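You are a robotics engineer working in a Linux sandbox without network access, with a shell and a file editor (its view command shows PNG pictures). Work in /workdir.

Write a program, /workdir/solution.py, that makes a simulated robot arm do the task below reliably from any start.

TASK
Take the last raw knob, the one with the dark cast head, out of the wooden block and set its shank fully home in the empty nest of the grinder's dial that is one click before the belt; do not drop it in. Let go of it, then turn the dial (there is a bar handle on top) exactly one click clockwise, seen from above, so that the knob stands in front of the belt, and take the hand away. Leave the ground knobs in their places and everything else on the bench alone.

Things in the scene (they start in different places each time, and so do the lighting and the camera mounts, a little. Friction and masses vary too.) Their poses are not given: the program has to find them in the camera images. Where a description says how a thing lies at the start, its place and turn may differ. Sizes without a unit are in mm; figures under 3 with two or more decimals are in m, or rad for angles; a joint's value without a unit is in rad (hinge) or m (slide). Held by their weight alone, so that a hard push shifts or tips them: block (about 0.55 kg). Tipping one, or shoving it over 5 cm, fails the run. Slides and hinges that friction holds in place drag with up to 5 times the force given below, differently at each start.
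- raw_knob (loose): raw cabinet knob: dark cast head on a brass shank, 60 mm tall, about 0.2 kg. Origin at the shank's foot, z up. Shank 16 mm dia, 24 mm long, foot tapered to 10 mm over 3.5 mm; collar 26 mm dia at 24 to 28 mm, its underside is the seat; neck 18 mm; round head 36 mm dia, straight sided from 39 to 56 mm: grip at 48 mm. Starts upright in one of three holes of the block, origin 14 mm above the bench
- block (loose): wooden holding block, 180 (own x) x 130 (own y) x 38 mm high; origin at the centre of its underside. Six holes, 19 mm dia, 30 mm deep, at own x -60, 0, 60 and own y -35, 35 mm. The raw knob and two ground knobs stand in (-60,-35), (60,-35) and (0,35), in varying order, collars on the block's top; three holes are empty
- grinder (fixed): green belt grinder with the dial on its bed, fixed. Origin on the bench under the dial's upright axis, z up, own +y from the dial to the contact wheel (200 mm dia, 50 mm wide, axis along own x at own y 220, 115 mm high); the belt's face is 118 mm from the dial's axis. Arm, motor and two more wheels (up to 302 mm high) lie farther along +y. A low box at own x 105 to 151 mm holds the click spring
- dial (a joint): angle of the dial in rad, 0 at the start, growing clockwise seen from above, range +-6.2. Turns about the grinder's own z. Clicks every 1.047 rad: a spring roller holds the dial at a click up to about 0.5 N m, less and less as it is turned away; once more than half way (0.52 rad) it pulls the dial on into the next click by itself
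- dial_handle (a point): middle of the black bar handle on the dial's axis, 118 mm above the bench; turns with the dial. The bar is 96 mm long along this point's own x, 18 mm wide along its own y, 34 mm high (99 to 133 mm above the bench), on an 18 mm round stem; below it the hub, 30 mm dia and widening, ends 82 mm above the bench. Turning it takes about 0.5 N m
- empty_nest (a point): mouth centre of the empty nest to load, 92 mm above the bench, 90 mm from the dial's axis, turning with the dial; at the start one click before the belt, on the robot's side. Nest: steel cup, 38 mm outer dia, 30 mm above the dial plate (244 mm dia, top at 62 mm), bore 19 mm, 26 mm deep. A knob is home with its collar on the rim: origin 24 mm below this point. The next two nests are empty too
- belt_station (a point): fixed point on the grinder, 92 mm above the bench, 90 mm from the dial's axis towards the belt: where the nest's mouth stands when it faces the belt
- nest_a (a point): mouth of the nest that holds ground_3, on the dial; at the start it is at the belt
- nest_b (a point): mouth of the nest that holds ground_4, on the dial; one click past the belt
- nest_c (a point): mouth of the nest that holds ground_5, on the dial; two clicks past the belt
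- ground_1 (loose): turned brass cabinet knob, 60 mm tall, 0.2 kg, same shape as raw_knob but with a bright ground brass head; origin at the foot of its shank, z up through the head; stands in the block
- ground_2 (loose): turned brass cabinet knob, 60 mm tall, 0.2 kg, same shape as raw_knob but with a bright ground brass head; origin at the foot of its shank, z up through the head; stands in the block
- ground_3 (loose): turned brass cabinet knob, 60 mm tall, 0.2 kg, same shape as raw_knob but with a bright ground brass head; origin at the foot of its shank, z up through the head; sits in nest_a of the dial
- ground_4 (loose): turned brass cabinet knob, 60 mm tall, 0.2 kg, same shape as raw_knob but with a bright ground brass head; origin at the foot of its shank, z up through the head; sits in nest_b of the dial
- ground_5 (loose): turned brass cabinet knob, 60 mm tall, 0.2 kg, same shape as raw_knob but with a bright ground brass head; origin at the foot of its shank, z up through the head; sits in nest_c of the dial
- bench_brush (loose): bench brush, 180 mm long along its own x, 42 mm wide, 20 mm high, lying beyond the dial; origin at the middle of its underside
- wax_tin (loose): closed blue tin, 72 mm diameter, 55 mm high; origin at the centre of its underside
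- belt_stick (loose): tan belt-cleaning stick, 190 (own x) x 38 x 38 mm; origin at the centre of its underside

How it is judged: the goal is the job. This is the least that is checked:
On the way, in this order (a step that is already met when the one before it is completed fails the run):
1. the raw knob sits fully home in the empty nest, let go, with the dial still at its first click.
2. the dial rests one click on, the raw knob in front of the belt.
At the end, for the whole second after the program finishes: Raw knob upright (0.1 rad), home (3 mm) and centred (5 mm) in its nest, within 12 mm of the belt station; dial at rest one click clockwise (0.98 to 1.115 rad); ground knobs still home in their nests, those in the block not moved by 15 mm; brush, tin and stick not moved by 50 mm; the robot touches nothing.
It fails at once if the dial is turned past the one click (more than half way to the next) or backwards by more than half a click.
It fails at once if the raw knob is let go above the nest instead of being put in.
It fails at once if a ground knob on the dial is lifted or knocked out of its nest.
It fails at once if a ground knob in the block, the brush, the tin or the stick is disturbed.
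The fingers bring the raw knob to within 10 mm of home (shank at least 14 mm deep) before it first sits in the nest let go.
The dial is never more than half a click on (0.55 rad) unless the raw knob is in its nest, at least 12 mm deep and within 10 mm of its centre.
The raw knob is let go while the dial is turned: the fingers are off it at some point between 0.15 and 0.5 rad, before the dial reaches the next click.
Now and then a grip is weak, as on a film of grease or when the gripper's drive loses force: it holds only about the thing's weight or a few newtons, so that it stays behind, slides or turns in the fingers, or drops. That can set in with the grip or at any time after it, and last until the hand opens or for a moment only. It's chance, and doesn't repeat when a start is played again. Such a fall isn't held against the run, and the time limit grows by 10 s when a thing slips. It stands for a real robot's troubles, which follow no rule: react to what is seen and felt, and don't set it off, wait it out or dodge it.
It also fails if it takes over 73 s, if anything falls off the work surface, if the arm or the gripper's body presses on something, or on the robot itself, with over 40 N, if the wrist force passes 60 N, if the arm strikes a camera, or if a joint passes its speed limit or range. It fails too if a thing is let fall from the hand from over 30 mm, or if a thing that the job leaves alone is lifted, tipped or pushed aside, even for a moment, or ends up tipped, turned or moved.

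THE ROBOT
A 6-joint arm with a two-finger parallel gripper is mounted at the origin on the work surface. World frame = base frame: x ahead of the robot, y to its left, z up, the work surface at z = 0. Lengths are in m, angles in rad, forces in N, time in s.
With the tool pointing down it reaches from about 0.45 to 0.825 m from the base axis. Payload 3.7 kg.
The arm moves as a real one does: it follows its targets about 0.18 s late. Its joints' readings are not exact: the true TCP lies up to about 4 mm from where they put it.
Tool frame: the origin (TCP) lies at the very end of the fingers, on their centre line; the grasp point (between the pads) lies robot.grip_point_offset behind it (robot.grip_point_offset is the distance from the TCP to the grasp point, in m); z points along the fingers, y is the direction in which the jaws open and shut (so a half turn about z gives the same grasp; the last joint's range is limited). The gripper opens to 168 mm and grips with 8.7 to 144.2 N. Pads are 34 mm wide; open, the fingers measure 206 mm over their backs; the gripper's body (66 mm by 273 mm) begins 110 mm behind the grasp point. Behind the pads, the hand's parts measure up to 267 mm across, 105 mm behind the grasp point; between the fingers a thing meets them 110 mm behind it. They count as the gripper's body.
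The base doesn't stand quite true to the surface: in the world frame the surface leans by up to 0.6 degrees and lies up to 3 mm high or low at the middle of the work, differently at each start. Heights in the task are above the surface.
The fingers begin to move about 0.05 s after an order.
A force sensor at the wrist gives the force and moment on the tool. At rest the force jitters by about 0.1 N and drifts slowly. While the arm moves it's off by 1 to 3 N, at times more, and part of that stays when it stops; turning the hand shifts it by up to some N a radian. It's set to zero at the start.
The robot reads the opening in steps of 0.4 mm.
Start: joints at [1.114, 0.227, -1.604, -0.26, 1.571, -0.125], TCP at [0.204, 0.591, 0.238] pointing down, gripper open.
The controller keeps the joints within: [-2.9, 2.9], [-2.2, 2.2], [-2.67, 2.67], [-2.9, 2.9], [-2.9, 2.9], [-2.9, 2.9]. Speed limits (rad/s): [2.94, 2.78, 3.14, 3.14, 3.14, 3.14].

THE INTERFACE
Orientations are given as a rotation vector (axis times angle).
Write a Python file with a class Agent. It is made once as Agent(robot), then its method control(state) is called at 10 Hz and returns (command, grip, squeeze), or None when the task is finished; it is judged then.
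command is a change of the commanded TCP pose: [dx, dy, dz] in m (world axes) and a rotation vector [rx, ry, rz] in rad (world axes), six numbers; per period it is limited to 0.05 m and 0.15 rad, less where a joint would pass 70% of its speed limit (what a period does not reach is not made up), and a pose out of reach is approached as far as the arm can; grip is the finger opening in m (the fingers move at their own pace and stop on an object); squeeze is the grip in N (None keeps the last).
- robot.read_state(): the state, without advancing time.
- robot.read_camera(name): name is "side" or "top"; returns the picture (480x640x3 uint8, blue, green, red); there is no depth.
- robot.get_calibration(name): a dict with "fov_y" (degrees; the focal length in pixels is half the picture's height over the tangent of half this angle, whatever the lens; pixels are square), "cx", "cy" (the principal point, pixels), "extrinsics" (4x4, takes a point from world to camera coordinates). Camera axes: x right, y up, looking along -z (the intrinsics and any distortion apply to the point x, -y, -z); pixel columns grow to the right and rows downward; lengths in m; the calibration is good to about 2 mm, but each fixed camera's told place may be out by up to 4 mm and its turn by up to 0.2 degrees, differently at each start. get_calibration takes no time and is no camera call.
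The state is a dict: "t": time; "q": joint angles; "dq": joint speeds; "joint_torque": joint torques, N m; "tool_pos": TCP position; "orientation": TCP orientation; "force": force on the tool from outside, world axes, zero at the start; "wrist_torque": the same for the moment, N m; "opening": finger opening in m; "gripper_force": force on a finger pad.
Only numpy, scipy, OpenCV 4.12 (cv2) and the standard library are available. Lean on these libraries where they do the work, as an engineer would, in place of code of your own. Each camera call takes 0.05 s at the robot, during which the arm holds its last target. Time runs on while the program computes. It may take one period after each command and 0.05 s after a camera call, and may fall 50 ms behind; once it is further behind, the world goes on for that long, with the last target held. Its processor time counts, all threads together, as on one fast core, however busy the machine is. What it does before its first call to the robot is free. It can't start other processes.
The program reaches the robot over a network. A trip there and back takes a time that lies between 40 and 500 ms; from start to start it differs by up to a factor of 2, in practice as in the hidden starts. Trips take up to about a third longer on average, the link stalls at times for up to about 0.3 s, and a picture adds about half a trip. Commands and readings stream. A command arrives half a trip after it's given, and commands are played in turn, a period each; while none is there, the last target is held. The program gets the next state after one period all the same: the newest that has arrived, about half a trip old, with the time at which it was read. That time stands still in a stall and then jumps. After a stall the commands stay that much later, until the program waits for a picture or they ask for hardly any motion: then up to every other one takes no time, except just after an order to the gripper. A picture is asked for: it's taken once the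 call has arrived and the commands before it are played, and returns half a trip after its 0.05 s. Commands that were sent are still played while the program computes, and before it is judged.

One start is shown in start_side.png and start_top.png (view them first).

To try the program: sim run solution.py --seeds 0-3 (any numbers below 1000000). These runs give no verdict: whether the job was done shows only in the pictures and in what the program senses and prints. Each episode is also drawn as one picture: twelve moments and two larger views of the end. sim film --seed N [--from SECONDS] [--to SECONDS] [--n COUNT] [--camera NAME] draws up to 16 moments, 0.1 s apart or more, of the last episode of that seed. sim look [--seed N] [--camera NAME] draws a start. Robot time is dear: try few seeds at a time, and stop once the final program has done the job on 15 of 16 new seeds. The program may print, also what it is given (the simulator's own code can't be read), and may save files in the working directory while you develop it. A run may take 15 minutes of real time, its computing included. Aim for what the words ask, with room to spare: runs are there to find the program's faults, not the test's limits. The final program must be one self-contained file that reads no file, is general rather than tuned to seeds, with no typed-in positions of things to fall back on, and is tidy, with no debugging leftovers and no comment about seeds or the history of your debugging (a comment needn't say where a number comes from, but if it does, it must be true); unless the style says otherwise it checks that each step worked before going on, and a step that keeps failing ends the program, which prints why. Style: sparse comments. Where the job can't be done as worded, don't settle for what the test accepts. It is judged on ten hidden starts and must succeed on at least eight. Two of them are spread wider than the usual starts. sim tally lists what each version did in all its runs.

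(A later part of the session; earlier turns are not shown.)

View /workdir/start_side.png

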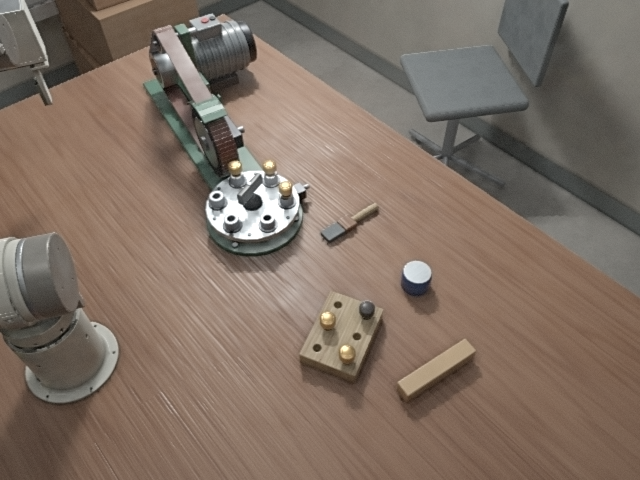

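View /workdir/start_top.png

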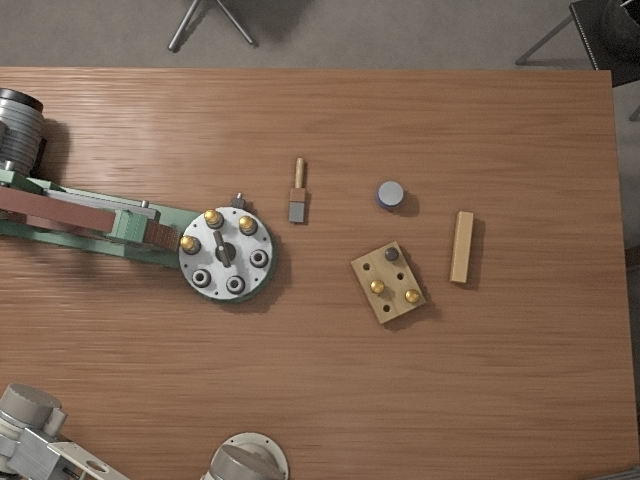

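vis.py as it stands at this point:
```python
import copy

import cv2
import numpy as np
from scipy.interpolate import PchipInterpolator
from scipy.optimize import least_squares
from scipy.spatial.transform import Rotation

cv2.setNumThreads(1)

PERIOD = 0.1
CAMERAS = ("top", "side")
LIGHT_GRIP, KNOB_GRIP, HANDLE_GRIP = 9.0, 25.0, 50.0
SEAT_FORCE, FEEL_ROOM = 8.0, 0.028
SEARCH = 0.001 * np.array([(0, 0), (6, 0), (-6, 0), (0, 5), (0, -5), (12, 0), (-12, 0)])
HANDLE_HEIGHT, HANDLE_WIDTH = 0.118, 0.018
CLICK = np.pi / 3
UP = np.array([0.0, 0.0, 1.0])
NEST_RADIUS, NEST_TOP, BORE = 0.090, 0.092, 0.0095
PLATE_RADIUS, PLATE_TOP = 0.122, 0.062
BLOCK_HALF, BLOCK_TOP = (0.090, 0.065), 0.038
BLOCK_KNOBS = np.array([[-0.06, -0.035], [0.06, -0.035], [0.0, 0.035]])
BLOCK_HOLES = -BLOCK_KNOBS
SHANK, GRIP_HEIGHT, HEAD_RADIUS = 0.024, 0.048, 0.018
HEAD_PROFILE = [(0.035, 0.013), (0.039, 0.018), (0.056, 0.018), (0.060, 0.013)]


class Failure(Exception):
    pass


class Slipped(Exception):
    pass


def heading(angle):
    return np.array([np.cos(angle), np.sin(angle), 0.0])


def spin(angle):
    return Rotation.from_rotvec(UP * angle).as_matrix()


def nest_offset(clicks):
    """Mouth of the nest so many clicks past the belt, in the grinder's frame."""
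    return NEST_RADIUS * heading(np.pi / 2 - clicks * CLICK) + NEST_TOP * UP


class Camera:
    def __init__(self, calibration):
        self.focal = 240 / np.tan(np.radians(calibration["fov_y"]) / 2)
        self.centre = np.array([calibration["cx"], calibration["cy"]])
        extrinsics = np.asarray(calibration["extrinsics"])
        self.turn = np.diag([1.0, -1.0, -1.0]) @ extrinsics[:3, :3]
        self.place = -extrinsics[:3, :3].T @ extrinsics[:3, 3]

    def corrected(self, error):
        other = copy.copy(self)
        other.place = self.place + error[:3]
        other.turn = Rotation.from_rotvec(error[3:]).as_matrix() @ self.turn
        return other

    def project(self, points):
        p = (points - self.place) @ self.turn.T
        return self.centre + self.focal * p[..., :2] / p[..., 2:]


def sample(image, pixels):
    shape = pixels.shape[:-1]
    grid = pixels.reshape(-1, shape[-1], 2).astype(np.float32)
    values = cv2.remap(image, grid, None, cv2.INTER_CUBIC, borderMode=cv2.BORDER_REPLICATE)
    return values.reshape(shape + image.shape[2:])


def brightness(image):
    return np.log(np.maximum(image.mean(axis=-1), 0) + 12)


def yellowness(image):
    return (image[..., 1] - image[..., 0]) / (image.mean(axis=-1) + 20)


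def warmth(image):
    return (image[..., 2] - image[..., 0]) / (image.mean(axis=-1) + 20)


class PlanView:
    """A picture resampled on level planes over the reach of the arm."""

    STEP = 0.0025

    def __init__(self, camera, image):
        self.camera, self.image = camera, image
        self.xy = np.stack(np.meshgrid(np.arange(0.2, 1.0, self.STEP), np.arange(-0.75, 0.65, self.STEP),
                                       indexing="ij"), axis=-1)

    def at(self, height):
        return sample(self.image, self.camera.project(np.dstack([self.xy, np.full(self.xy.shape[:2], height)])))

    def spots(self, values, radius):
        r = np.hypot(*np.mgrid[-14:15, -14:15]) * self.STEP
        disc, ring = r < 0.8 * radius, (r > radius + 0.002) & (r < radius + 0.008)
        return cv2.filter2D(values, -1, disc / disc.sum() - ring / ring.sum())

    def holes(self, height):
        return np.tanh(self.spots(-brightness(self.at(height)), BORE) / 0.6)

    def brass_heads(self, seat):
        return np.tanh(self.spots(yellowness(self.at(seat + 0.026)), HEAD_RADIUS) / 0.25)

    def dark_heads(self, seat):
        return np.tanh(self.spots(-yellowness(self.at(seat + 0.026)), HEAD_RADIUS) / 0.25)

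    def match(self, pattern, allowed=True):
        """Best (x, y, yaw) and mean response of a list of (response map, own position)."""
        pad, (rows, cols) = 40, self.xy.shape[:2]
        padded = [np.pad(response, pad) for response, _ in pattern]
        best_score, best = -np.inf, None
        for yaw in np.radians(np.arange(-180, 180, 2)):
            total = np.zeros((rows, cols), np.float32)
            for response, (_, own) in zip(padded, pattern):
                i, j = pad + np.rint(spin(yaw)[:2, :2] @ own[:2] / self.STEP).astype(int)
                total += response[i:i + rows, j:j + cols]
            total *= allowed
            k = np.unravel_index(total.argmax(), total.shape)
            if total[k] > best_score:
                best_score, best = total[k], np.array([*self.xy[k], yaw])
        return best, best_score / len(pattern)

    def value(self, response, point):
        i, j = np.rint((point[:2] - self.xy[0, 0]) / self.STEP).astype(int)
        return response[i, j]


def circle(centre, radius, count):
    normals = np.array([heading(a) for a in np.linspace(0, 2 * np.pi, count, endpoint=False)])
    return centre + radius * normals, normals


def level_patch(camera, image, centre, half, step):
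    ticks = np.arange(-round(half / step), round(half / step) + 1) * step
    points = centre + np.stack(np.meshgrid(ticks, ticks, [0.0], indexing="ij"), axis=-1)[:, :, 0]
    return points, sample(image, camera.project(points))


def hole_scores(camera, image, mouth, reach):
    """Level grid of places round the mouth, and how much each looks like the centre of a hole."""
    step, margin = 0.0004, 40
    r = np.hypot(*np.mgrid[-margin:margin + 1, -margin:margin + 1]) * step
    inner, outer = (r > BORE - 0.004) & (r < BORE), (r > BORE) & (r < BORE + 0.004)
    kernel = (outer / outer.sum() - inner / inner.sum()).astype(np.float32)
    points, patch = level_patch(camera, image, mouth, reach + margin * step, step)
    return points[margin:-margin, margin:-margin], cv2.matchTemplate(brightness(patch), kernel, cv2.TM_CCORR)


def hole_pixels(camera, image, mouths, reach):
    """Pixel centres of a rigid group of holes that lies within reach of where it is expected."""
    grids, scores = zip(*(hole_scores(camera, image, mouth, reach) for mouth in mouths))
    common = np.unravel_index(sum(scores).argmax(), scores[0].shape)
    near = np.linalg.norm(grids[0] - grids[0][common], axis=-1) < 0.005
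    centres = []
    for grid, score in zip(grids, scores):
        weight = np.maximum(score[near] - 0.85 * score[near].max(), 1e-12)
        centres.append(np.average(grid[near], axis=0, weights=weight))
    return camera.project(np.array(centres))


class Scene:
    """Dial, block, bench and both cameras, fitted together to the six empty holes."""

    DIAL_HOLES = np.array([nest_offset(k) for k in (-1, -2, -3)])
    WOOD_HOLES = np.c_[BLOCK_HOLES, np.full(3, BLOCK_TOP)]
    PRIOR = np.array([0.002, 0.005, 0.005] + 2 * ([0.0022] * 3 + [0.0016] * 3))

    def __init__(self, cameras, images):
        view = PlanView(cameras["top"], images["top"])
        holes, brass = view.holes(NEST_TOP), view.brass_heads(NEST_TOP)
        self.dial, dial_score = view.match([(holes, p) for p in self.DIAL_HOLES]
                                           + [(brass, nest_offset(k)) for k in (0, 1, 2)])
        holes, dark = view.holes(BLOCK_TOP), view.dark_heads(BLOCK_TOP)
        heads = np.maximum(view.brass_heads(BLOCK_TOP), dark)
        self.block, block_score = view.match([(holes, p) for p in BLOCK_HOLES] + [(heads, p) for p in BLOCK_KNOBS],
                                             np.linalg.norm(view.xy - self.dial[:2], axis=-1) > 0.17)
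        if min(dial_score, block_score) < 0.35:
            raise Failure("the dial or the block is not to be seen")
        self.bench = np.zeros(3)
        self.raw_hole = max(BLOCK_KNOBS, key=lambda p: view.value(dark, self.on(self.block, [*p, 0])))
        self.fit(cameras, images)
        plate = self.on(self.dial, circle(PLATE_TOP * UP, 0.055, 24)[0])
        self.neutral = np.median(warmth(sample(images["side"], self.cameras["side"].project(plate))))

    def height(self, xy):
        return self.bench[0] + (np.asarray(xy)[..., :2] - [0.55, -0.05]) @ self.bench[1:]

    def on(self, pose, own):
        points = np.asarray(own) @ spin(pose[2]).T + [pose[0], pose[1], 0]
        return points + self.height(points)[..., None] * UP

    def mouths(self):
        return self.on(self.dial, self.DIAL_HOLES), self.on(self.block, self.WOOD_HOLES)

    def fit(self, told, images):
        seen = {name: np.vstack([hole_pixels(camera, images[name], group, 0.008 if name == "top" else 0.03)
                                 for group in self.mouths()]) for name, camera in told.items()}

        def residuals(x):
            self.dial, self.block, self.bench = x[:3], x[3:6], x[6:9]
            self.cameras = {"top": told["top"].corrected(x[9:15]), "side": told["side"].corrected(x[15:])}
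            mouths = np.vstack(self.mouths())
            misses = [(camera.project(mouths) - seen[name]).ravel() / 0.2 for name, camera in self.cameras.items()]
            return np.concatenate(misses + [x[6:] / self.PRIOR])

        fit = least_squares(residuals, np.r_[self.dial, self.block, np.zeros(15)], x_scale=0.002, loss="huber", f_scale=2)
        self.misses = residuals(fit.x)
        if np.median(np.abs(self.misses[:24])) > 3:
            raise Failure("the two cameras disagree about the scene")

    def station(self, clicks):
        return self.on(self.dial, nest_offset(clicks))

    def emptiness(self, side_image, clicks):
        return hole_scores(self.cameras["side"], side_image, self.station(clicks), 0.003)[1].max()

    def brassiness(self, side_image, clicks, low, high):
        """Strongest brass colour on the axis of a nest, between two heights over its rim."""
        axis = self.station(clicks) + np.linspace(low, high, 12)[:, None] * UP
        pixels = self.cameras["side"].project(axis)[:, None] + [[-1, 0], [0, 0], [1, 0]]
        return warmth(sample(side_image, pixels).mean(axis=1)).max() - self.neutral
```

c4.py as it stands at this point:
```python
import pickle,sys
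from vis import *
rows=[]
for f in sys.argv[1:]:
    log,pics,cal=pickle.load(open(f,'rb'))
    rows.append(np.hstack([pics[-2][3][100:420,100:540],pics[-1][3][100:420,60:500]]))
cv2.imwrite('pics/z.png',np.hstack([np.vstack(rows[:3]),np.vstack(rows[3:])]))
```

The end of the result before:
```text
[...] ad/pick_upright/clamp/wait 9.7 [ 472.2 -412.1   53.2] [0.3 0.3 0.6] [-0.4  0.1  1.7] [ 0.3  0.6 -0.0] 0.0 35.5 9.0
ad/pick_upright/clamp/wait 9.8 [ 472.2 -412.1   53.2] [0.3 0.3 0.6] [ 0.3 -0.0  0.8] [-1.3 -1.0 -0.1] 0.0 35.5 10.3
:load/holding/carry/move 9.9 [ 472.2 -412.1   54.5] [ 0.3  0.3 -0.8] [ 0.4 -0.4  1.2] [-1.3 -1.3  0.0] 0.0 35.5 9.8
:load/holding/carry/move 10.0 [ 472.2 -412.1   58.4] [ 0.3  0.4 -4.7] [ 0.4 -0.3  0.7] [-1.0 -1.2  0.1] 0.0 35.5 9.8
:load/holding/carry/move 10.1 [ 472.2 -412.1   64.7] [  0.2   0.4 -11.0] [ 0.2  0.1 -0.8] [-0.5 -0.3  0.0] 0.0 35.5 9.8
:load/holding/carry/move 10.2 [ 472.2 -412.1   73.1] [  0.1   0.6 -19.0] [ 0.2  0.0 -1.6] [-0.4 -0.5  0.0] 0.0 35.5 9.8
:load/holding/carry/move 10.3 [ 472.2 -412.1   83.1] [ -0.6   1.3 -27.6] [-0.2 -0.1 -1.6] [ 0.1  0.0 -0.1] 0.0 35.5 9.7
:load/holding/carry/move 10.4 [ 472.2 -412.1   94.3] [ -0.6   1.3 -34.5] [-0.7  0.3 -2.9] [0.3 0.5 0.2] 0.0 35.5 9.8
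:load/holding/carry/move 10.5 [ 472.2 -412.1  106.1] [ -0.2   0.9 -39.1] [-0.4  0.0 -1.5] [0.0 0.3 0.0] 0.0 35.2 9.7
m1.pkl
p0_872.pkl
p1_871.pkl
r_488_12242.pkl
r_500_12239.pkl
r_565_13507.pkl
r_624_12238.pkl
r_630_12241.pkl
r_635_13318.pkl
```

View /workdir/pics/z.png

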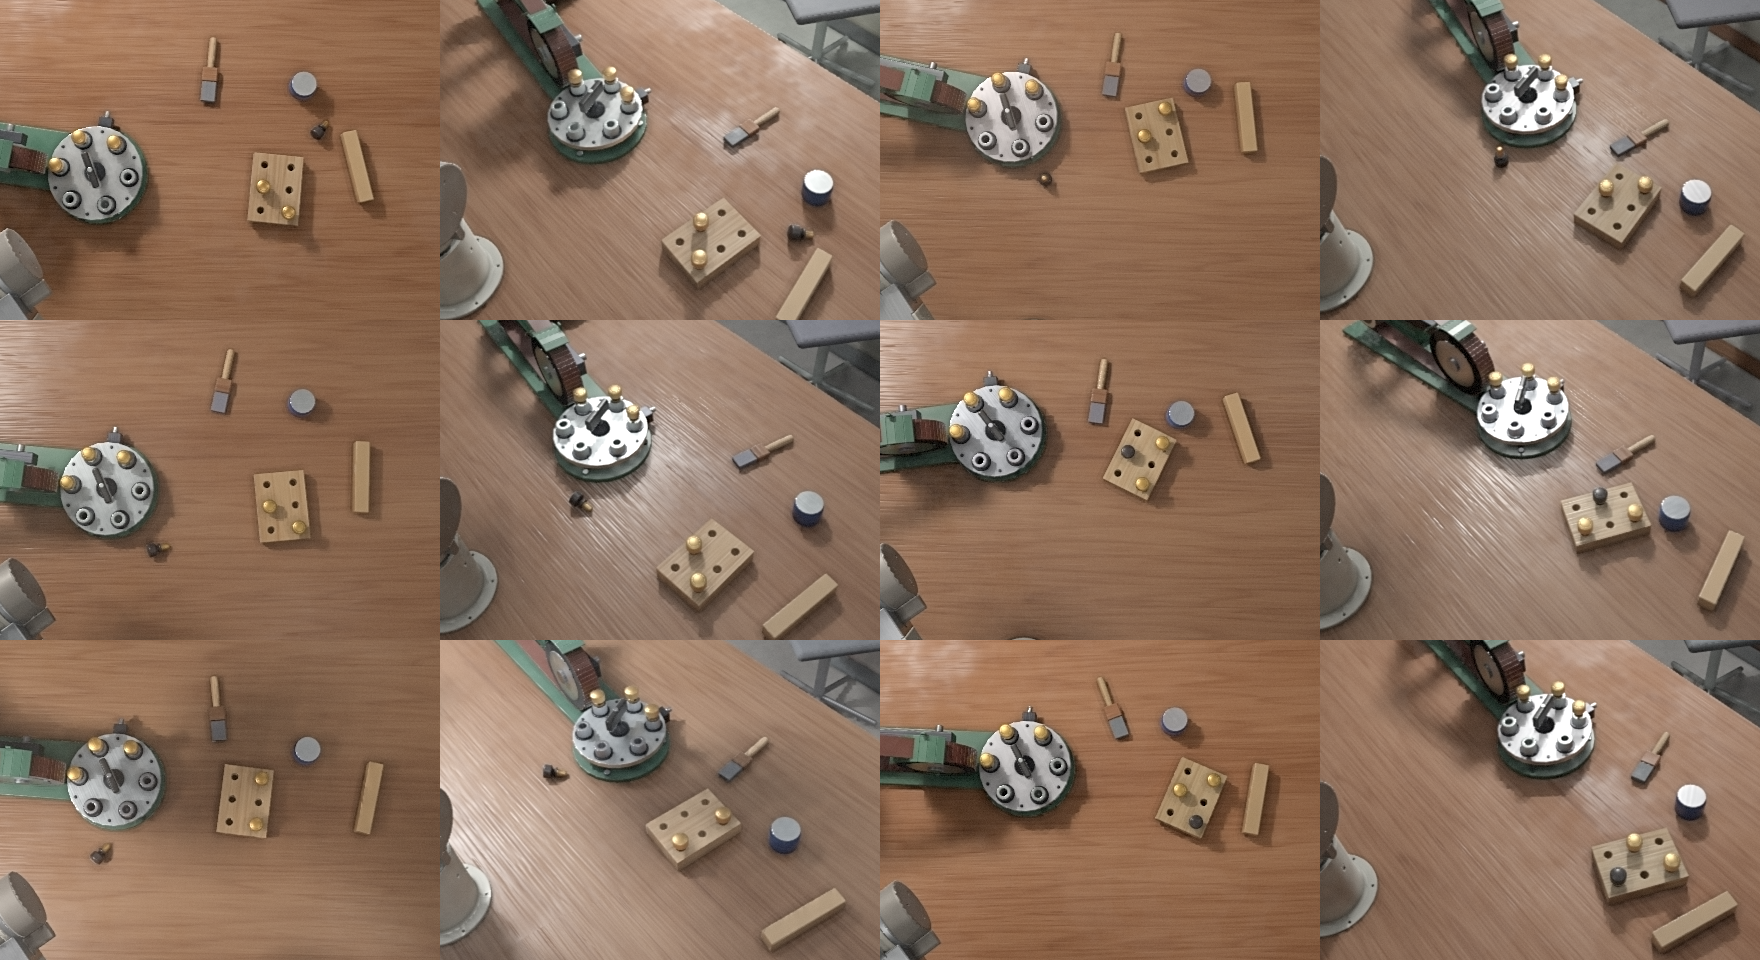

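```bash
cd /workdir; python3 - <<'E'
import pickle,glob,numpy as np
np.set_printoptions(precision=3,suppress=True)
for f in ['old/r_488_7040.pkl','old/r_516_6169.pkl']:
    log=pickle.load(open(f,'rb'))[0]
    q=np.array([l[0]['q'] for l in log]);p=np.array([l[0]['tool_pos'] for l in log]);r=np.hypot(p[:,0],p[:,1])
    print(q.min(0),q.max(0));i=r.argmin();print(p[i],r[i],q[i],log[i][1]); i=p[:,2].argmin();print(p[i],r[i],q[i])
Q=[];P=[]
for f in glob.glob('old/r_*'):
    for l in pickle.load(open(f,'rb'))[0][::5]: Q.append(l[0]['q']);P.append(l[0]['tool_pos'])
Q=np.array(Q);P=np.array(P)
r=P[:,0]*np.cos(Q[:,0])+P[:,1]*np.sin(Q[:,0]);t=-P[:,0]*np.sin(Q[:,0])+P[:,1]*np.cos(Q[:,0]);print(t.mean(),t.std())
for s in(1,-1):
  A=np.c_[np.ones(len(Q)),np.cos(Q[:,1]),np.sin(Q[:,1]),np.cos(Q[:,1]+s*Q[:,2]),np.sin(Q[:,1]+s*Q[:,2])]
  c,res=np.linalg.lstsq(A,np.c_[r,P[:,2]],rcond=None)[:2];print(c.T,res)
  if res.sum()<1e-2:
    for q2 in(0,.2,.4,.6):
      for q3 in(-2.4,-2.55,-2.67): print(q2,q3,np.array([1,np.cos(q2),np.sin(q2),np.cos(q2+s*q3),np.sin(q2+s*q3)])@c)
E
cat > fall.py <<'E'


def knob_outline(camera, foot, axis, profile):
    across = np.linalg.svd(axis[None])[2][1:]
    ring = RING @ across
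    rings = camera.project(np.array([foot + z * axis + r * ring for z, r in profile]))
    return [np.vstack(pair) for pair in zip(rings, rings[1:])]


class Search:
    """Finds the raw knob after a slip, from what has changed since the start."""

    def __init__(self, scene, images):
        self.scene, self.dark, self.brass = scene, {}, {}
        for name, now in images.items():
            before = scene.backdrop(name)
            darker = brightness(before) - brightness(now)
            greyer = warmth(before) - warmth(now)
            dark = np.clip(np.maximum(greyer / 0.2, (darker - 0.5) / 0.4), 0, 1)
            self.dark[name] = dark * np.clip((0.4 - warmth(now)) / 0.15, 0, 1)
            self.brass[name] = np.clip((yellowness(now) - yellowness(before)) / 0.12, 0, 1)

    def head(self):
        scene, best_score, best = self.scene, 0.45, None
        for level in (0.0, BLOCK_TOP, PLATE_TOP, NEST_TOP):
            score = 0
            for name, camera in scene.cameras.items():
                view = PlanView(camera, self.dark[name])
                score = score + view.spots(view.at(level + 0.02), HEAD_RADIUS) / 2
            score = score * (scene.support(view.xy) == min(level, PLATE_TOP))
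            k = np.unravel_index(score.argmax(), score.shape)
            if score[k] > best_score:
                best_score, best = score[k], view.xy[k]
        if best is None:
            raise Failure("the raw knob is lost from sight")
        print("head", best, best_score)
        return best

    def agreement(self, foot, axis):
        total, fine, size = 0.0, 4, 48
        for name, camera in self.scene.cameras.items():
            corner = np.clip(camera.project(foot + 0.03 * axis).astype(int) - size // 2, 0, [640 - size, 480 - size])
            window = np.s_[corner[1]:corner[1] + size, corner[0]:corner[0] + size]
            parts = [(SHANK_PROFILE, (0, 255, 0)), (HEAD_PROFILE, (255, 0, 0))]
            canvas = np.zeros((size * fine, size * fine, 3), np.uint8)
            for profile, colour in parts[::1 if (camera.place - foot) @ axis > 0 else -1]:
                for outline in knob_outline(camera, foot, axis, profile):
                    corners = np.rint(((outline - corner + 0.5) * fine - 0.5) * 8).astype(np.int32)
                    cv2.fillConvexPoly(canvas, cv2.convexHull(corners), colour, shift=3)
            cover = cv2.resize(canvas, (size, size), interpolation=cv2.INTER_AREA) / 255
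            total += np.sum(cover[..., 0] * (self.dark[name][window] - 0.5) + cover[..., 1] * (self.brass[name][window] - 0.3))
        return total

    def pose(self):
        """Middle of the head, and the heading and pitch of the line from the foot to the head."""
        scene, xy = self.scene, self.head()
        for foot in scene.seats():
            if np.linalg.norm(foot[:2] - xy) < 0.008:
                return foot + GRIP_HEIGHT * UP, 0.0, np.pi / 2
        floor = scene.support(xy) + scene.height(xy)
        fits = []
        for pitch, height in RESTS:
            def cost(x):
                axis = direction(x[2], pitch)
                return -self.agreement(np.r_[x[:2], floor + height] - GRIP_HEIGHT * axis, axis)

            guesses = [np.r_[xy + 0.003 * direction(a, pitch)[:2], a] for a in np.radians(np.arange(0, 360, 20))]
            guess = min(guesses, key=cost)
            simplex = guess + np.vstack([np.zeros(3), np.diag([0.003, 0.003, 0.2])])
            fit = minimize(cost, guess, method="Nelder-Mead", options={"initial_simplex": simplex, "maxfev": 60})
            fits.append((fit.fun, np.r_[fit.x[:2], floor + height], fit.x[2], pitch))
        print([(round(f[0]), f[1].round(4), round(f[2], 2)) for f in fits])
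        return min(fits, key=lambda fit: fit[0])[1:]
E
python3 - <<'E'
s=open('/workdir/vis.py').read()
s=s.replace("import least_squares","import least_squares, minimize")
s=s.replace("HEAD_PROFILE = [(0.035, 0.013), (0.039, 0.018), (0.056, 0.018), (0.060, 0.013)]\n",
"""# Outlines of the knob as (height, radius).
SHANK_PROFILE = [(0.0, 0.005), (0.0035, 0.008), (0.024, 0.008)]
HEAD_PROFILE = [(0.024, 0.013), (0.028, 0.013), (0.0285, 0.009), (0.033, 0.009), (0.039, 0.018), (0.056, 0.018),
                (0.060, 0.012)]
# Ways a fallen knob rests, as (pitch, height of the head's middle): on head and foot, on its side, upside down.
RESTS = [(0.274, 0.0198), (0.0, 0.018), (-np.pi / 2, 0.012)]
RING = np.array([(np.cos(a), np.sin(a)) for a in np.linspace(0, 2 * np.pi, 16, endpoint=False)])
""")
s=s.replace('''def spin(''','''def direction(angle, pitch):
    return np.cos(pitch) * heading(angle) + np.sin(pitch) * UP


def spin(''')
a=s.index("def circle(");b=s.index("def level_patch");s=s[:a]+s[b:]
s=s.replace("circle(PLATE_TOP * UP, 0.055, 24)[0]","np.c_[0.055 * RING, np.full(len(RING), PLATE_TOP)]")
s=s.replace("        self.bench = np.zeros(3)\n","        self.images, self.bench = images, np.zeros(3)\n")
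s+='''
    def own(self, pose, xy):
        return (xy[..., :2] - pose[:2]) @ spin(pose[2])[:2, :2]

    def support(self, xy):
        on_block = (np.abs(self.own(self.block, xy)) < BLOCK_HALF).all(axis=-1)
        on_plate = np.linalg.norm(self.own(self.dial, xy), axis=-1) < PLATE_RADIUS
        return BLOCK_TOP * on_block + PLATE_TOP * on_plate

    def seats(self):
        """Feet of the raw knob standing in its own hole, in the other holes of the block and in the nest."""
        holes = [self.on(self.block, [*hole, BLOCK_TOP]) for hole in (self.raw_hole, *BLOCK_HOLES)]
        return np.array([*holes, self.station(-1)]) - SHANK * UP

    def backdrop(self, name):
        """The first picture, with the raw knob painted out."""
        image, camera = self.images[name].copy(), self.cameras[name]
        wood = np.median(sample(image, camera.project(self.on(self.block, np.c_[0.03 * RING, np.full(len(RING), BLOCK_TOP)]))), axis=0)
        outline = np.vstack(knob_outline(camera, self.seats()[0], UP, [(0.024, 0.02), (0.062, 0.02)]))
        return cv2.fillConvexPoly(image, cv2.convexHull(np.rint(outline).astype(np.int32)), wood.tolist())
'''
open('/workdir/vis.py','w').write(s)
E
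cat > c5.py <<'E'
import pickle,sys,time
exec(open('vis.py').read()+open('fall.py').read())
rows=[]
for f in sys.argv[1:]:
    log,pics,cal=pickle.load(open(f,'rb'))
    sc=Scene({n:Camera(cal[n]) for n in cal},{n:im.astype(np.float32) for _,n,_,im in pics[:2]})
    for k in (2,6):
        ims={n:im.astype(np.float32) for _,n,_,im in pics[k:k+2]}
        t=time.process_time();S=Search(sc,ims);c,a,p=S.pose();print(f,c,a,p,time.process_time()-t)
    row=[];u=direction(a,p)
    for n in CAMERAS:
        cam=sc.cameras[n];o=(cam.project(c)-24).astype(int);W=np.s_[o[1]:o[1]+48,o[0]:o[0]+48]
        for im in(ims[n][W],255*np.dstack([S.dark[n][W],S.brass[n][W],0*S.dark[n][W]])):
            z=cv2.resize(im.astype(np.uint8),None,fx=6,fy=6,interpolation=cv2.INTER_CUBIC)
            row.append(z.copy()) if len(row)%3==0 else None
            for ol in knob_outline(cam,c-.048*u,u,SHANK_PROFILE+HEAD_PROFILE): cv2.polylines(z,[cv2.convexHull(((ol-o+.5)*6).astype(np.int32))],True,(0,0,255))
            row.append(z)
    rows.append(np.hstack(row))
cv2.imwrite('pics/z.png',np.vstack(rows))
E
python3 c5.py d/r_*
```

View /workdir/pics/z.png

```text
[-0.544 -0.697 -2.56  -0.911  1.569 -1.758] [ 1.114  0.37  -1.424  0.122  1.572  0.635]
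[ 0.338 -0.03   0.161] 0.33900601117184453 [-0.321 -0.697 -2.56  -0.301  1.572 -1.534] [0.364 0.038 0.158]
[ 0.514 -0.212  0.05 ] 0.5559751443700072 [-0.534  0.37  -2.112 -0.911  1.572 -1.748]
[-0.835 -0.538 -2.493 -0.949  1.569 -2.16 ] [ 1.114  0.313 -1.42   0.123  1.574  0.716]
[0.369 0.024 0.162] 0.3702752065664989 [-0.149 -0.537 -2.493 -0.389  1.573 -1.474] [0.393 0.118 0.16 ]
[ 0.408 -0.334  0.049] 0.5271922952797423 [-0.835  0.312 -2.21  -0.948  1.573 -2.159]
0.07826726889009697 0.00027299793930941305
[[ 0.508  0.051  0.065  0.146 -0.015]
 [-0.27   0.539 -0.532  0.292 -0.053]] [0.129 0.051]
[[ 0.231  0.     0.334  0.001  0.325]
 [-0.003  0.335 -0.     0.327 -0.   ]] [0. 0.]
0 -2.4 [0.45  0.091]
0 -2.55 [0.412 0.06 ]
0 -2.67 [0.378 0.041]
0.2 -2.4 [0.464 0.045]
0.2 -2.55 [0.421 0.023]
0.2 -2.67 [0.384 0.01 ]
0.4 -2.4 [ 0.469 -0.003]
0.4 -2.55 [ 0.422 -0.016]
0.4 -2.67 [ 0.384 -0.021]
0.6 -2.4 [ 0.465 -0.05 ]
0.6 -2.55 [ 0.416 -0.054]
0.6 -2.67 [ 0.377 -0.051]
head [ 0.61   -0.4475] 0.8103783
[(-88, array([ 0.6075, -0.4436,  0.022 ]), np.float64(2.21)), (-91, array([ 0.6086, -0.4419,  0.0202]), np.float64(2.09)), (-32, array([ 0.6167, -0.4458,  0.0142]), np.float64(-0.37))]
d/r_488_12242.pkl [ 0.60863969 -0.44194723  0.02017522] 2.0919323277917385 0.0 0.6533861350000001
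head [ 0.61   -0.4475] 0.80665267
[(-88, array([ 0.608 , -0.4432,  0.022 ]), np.float64(2.2)), (-91, array([ 0.6085, -0.442 ,  0.0202]), np.float64(2.09)), (-30, array([ 0.6174, -0.4444,  0.0142]), np.float64(-0.45))]
d/r_488_12242.pkl [ 0.6084869  -0.44196561  0.02017522] 2.0927715041851664 0.0 0.693483064
head [0.34   0.0075] 0.71942437
[(-125, array([0.3392, 0.0106, 0.0198]), np.float64(1.75)), (-128, array([0.3405, 0.0083, 0.018 ]), np.float64(1.69)), (-19, array([0.3397, 0.0144, 0.012 ]), np.float64(-0.32))]
d/r_500_12239.pkl [0.34052644 0.00830739 0.01798421] 1.690836914177038 0.0 0.6623227879999996
head [0.34   0.0075] 0.7258509
[(-123, array([0.3389, 0.01  , 0.0198]), np.float64(1.75)), (-126, array([0.3404, 0.0083, 0.018 ]), np.float64(1.7)), (-17, array([0.3403, 0.0139, 0.012 ]), np.float64(-0.05))]
d/r_500_12239.pkl [0.34035843 0.00834044 0.01798421] 1.6970549241989938 0.0 0.6292199080000005
head [0.3675 0.16  ] 0.64901084
[(-55, array([0.3661, 0.1639, 0.0209]), np.float64(2.22)), (-45, array([0.367 , 0.1629, 0.0191]), np.float64(2.18)), (18, array([0.371 , 0.1682, 0.0131]), np.float64(-0.6))]
d/r_565_13507.pkl [0.36611314 0.16387903 0.02089487] 2.219099596584531 0.274 0.6724625079999997
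head [0.3675 0.16  ] 0.6494067
[(-58, array([0.3664, 0.164 , 0.0209]), np.float64(2.19)), (-50, array([0.3678, 0.1632, 0.0191]), np.float64(2.13)), (14, array([0.371 , 0.1671, 0.0131]), np.float64(-0.71))]
d/r_565_13507.pkl [0.36644846 0.16397032 0.02089487] 2.193245255962248 0.274 0.6528513120000001
Traceback (most recent call last):
  File "/workdir/c5.py", line 9, in <module>
    t=time.process_time();S=Search(sc,ims);c,a,p=S.pose();print(f,c,a,p,time.process_time()-t)
                                                 ~~~~~~^^
  File "<string>", line 309, in pose
  File "<string>", line 288, in head
Failure: the raw knob is lost from sight
```

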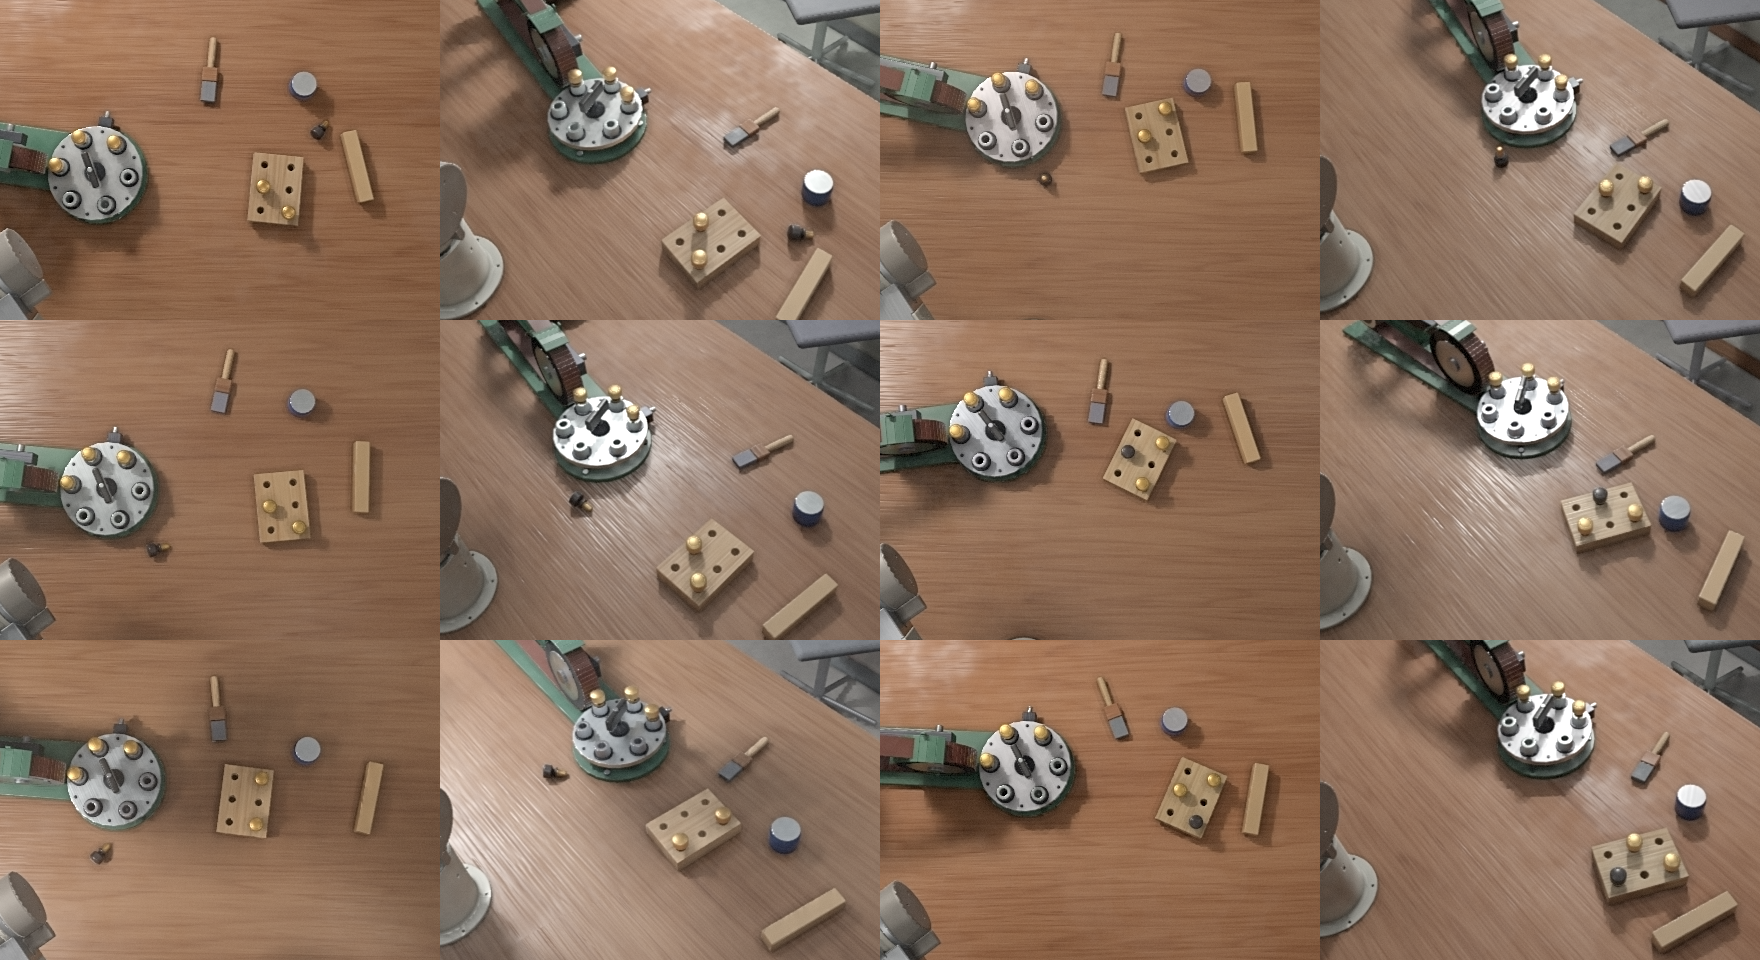

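```bash
cd /workdir; sed -i 's/view = PlanView(camera, self.dark\[name\])/view = PlanView(camera, np.maximum(self.dark[name], 0.7 * self.brass[name]))/' fall.py; python3 c5.py d/r_* | grep -v '^head.*xx'
```

View /workdir/pics/z.png

```text
head [ 0.61   -0.4475] 0.77459824
[(-88, array([ 0.6075, -0.4436,  0.022 ]), np.float64(2.21)), (-91, array([ 0.6086, -0.4419,  0.0202]), np.float64(2.09)), (-32, array([ 0.6167, -0.4458,  0.0142]), np.float64(-0.37))]
d/r_488_12242.pkl [ 0.60863969 -0.44194723  0.02017522] 2.0919323277917385 0.0 0.7284991329999997
head [ 0.61   -0.4475] 0.77214825
[(-88, array([ 0.608 , -0.4432,  0.022 ]), np.float64(2.2)), (-91, array([ 0.6085, -0.442 ,  0.0202]), np.float64(2.09)), (-30, array([ 0.6174, -0.4444,  0.0142]), np.float64(-0.45))]
d/r_488_12242.pkl [ 0.6084869  -0.44196561  0.02017522] 2.0927715041851664 0.0 0.636773185
head [0.34   0.0075] 0.6879082
[(-125, array([0.3392, 0.0106, 0.0198]), np.float64(1.75)), (-128, array([0.3405, 0.0083, 0.018 ]), np.float64(1.69)), (-19, array([0.3397, 0.0144, 0.012 ]), np.float64(-0.32))]
d/r_500_12239.pkl [0.34052644 0.00830739 0.01798421] 1.690836914177038 0.0 0.6975804180000003
head [0.34   0.0075] 0.69041693
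[(-123, array([0.3389, 0.01  , 0.0198]), np.float64(1.75)), (-126, array([0.3404, 0.0083, 0.018 ]), np.float64(1.7)), (-17, array([0.3403, 0.0139, 0.012 ]), np.float64(-0.05))]
d/r_500_12239.pkl [0.34035843 0.00834044 0.01798421] 1.6970549241989938 0.0 0.6145016650000006
head [0.365 0.16 ] 0.60342836
[(-54, array([0.3662, 0.1638, 0.0209]), np.float64(2.22)), (-45, array([0.3678, 0.163 , 0.0191]), np.float64(2.09)), (18, array([0.371 , 0.167 , 0.0131]), np.float64(-0.51))]
d/r_565_13507.pkl [0.36615409 0.16382922 0.02089243] 2.220332945672988 0.274 0.5837356100000006
head [0.365 0.16 ] 0.6049656
[(-58, array([0.3661, 0.1642, 0.0209]), np.float64(2.2)), (-50, array([0.3674, 0.1632, 0.0191]), np.float64(2.13)), (14, array([0.371 , 0.1671, 0.0131]), np.float64(-0.51))]
d/r_565_13507.pkl [0.36606825 0.16415203 0.02089243] 2.195792429975638 0.274 0.6849502349999996
Traceback (most recent call last):
  File "/workdir/c5.py", line 9, in <module>
    t=time.process_time();S=Search(sc,ims);c,a,p=S.pose();print(f,c,a,p,time.process_time()-t)
                                                 ~~~~~~^^
  File "<string>", line 309, in pose
  File "<string>", line 288, in head
Failure: the raw knob is lost from sight
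```

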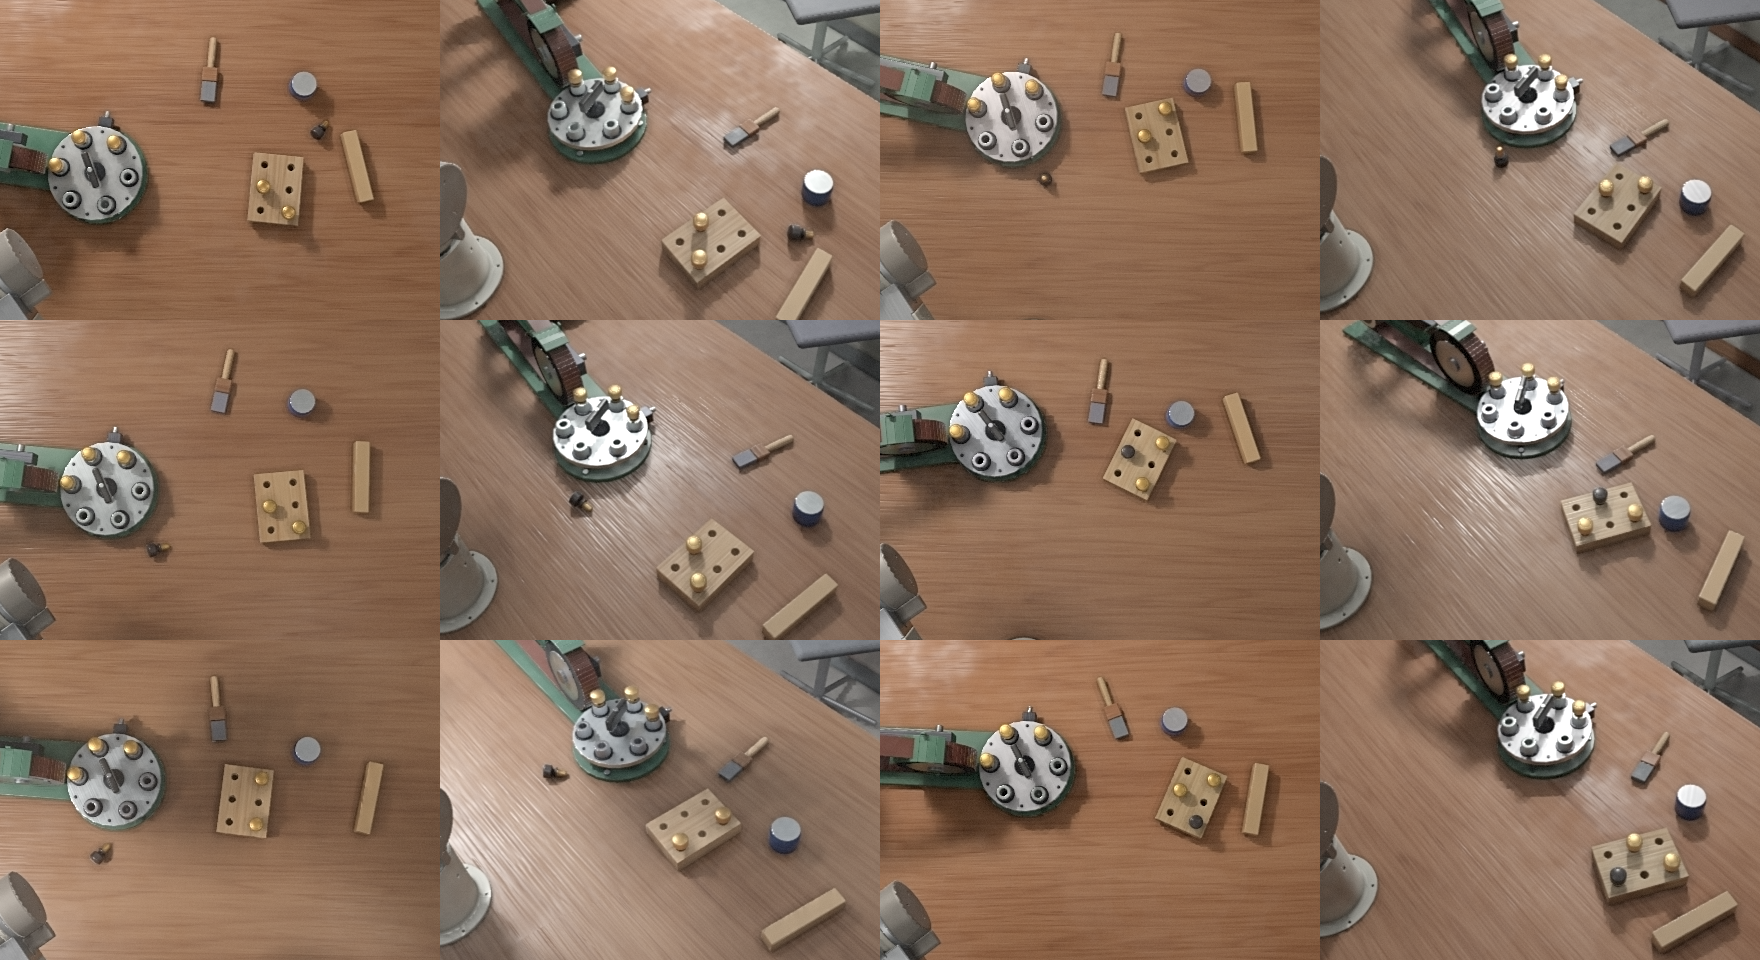

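```bash
cd /workdir; sed -i 's/self.scene, 0.45, None/self.scene, 0.2, None/' fall.py; python3 c5.py d/r_* | tail -14
```

View /workdir/pics/z.png

```text
head [ 0.46   -0.0225] 0.31705162
[(93, array([ 0.457 , -0.0273,  0.0189]), np.float64(4.23)), (92, array([ 0.4624, -0.0183,  0.0171]), np.float64(1.02)), (32, array([ 0.4641, -0.0118,  0.0111]), np.float64(-0.57))]
d/r_624_12238.pkl [ 0.46414793 -0.01183817  0.01110064] -0.5684634296644513 -1.5707963267948966 0.691801955999999
head [ 0.46   -0.0225] 0.32902837
[(94, array([ 0.458 , -0.0282,  0.0189]), np.float64(4.24)), (91, array([ 0.462 , -0.0181,  0.0171]), np.float64(0.98)), (32, array([ 0.4639, -0.0123,  0.0111]), np.float64(-0.74))]
d/r_624_12238.pkl [ 0.46393608 -0.01231281  0.01110064] -0.744948294125254 -1.5707963267948966 0.6888844390000006
head [ 0.5825 -0.2575] 0.69640785
d/r_630_12241.pkl [ 0.58222148 -0.25830588  0.06257151] 0.0 1.5707963267948966 0.4513300030000007
head [ 0.5825 -0.2575] 0.6915289
d/r_630_12241.pkl [ 0.58222148 -0.25830588  0.06257151] 0.0 1.5707963267948966 0.4738370080000003
head [ 0.475  -0.4125] 0.7313661
d/r_635_13318.pkl [ 0.47575445 -0.41293421  0.06469052] 0.0 1.5707963267948966 0.47690514800000017
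head [ 0.475  -0.4125] 0.73619884
d/r_635_13318.pkl [ 0.47575445 -0.41293421  0.06469052] 0.0 1.5707963267948966 0.45128771799999967
```

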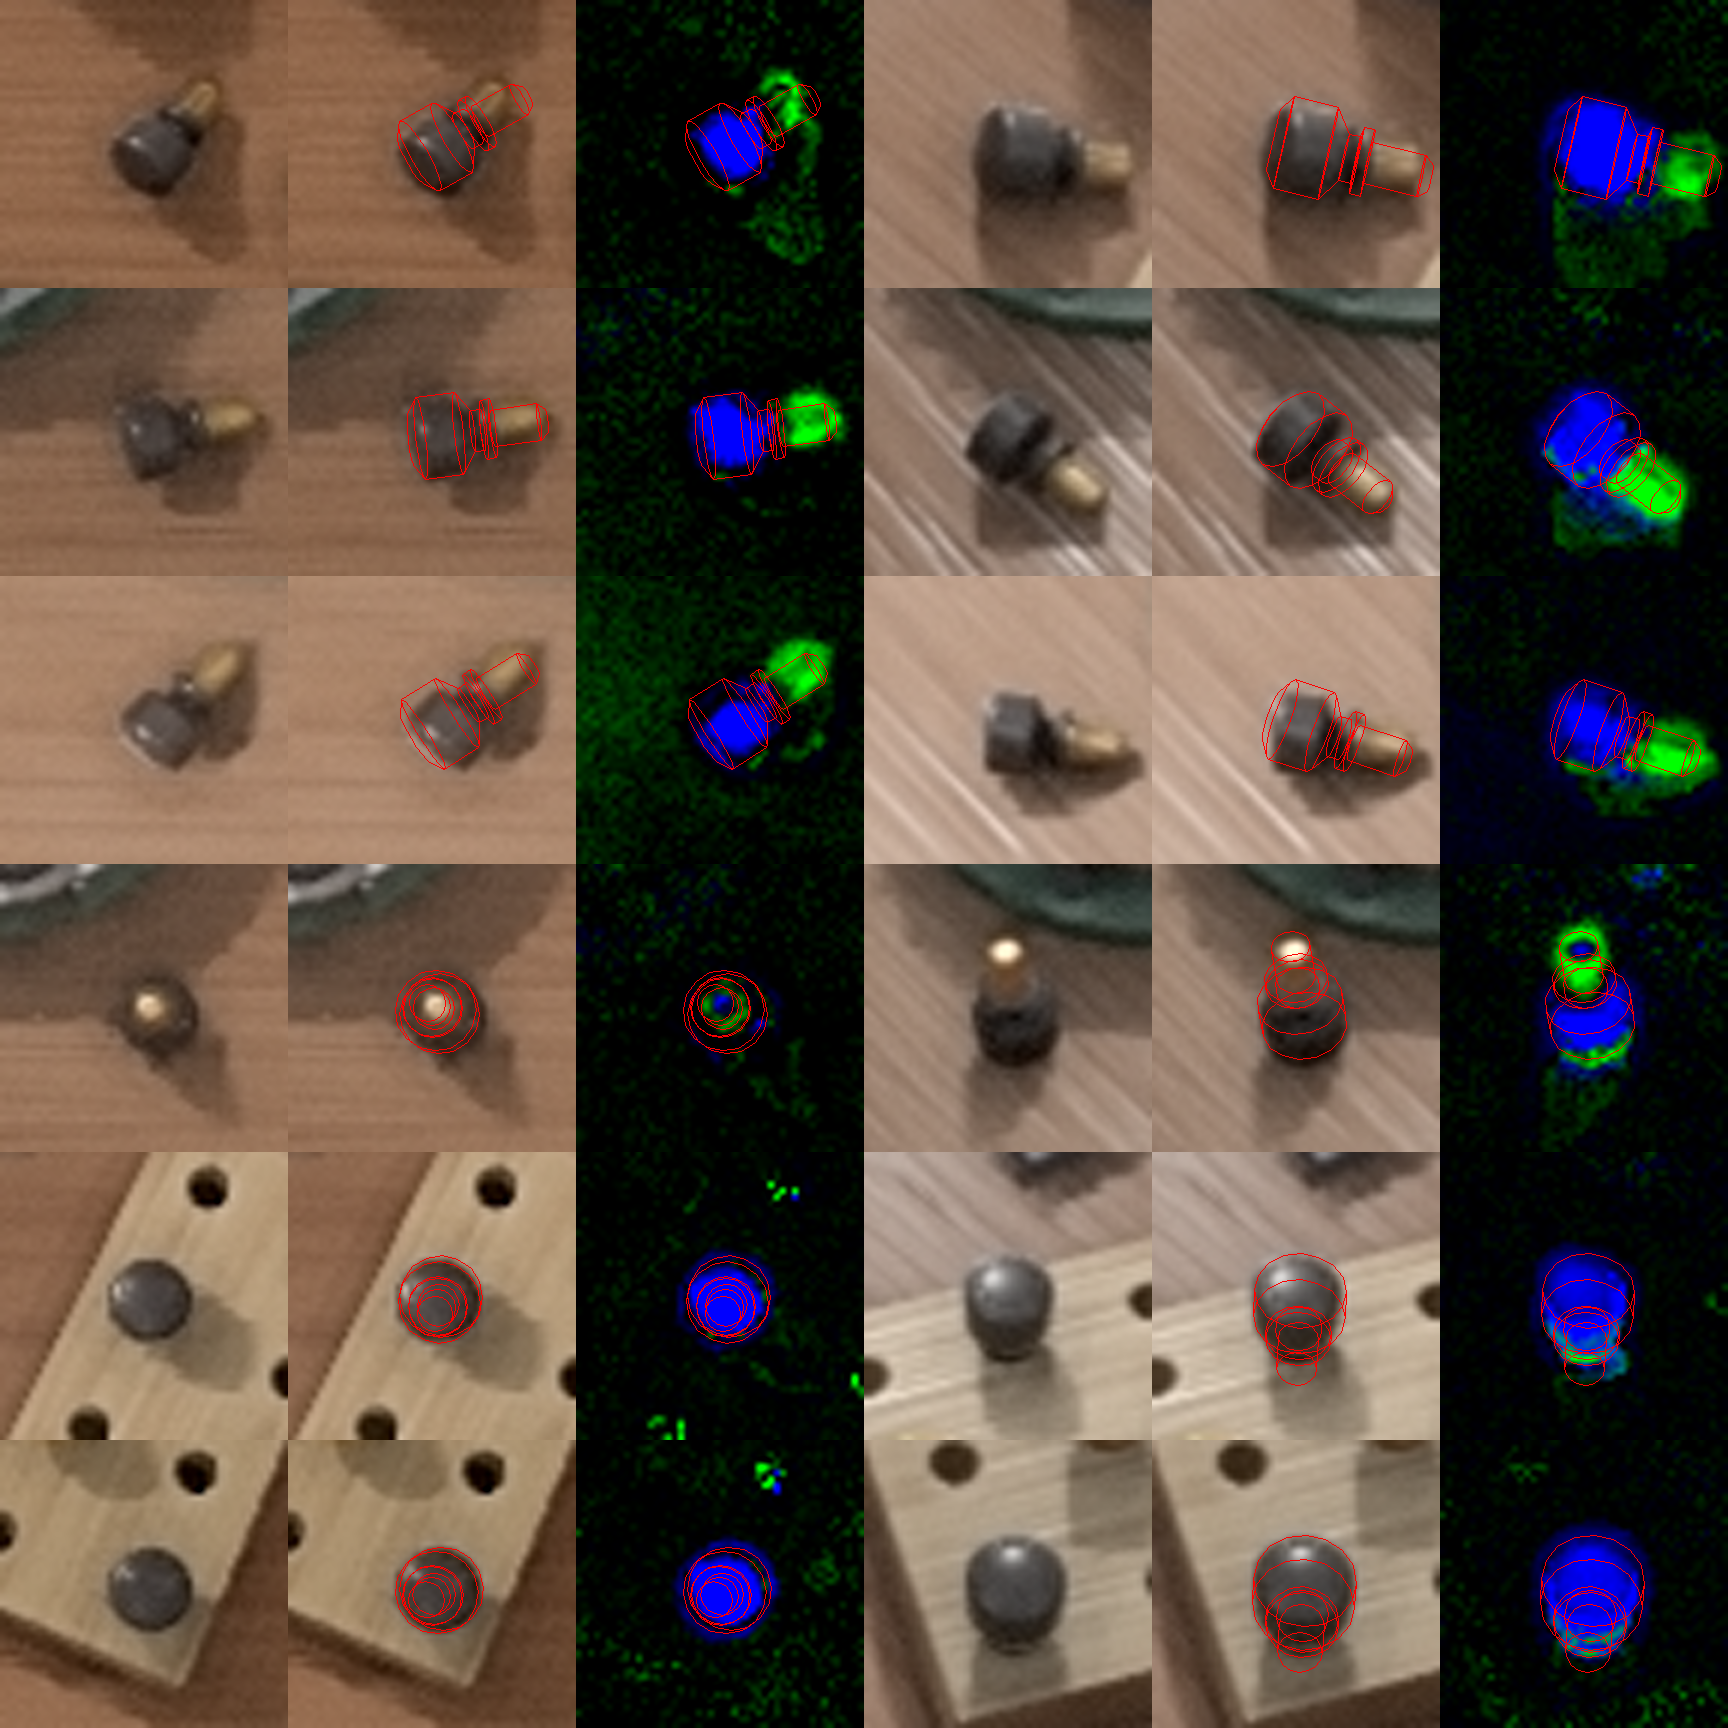

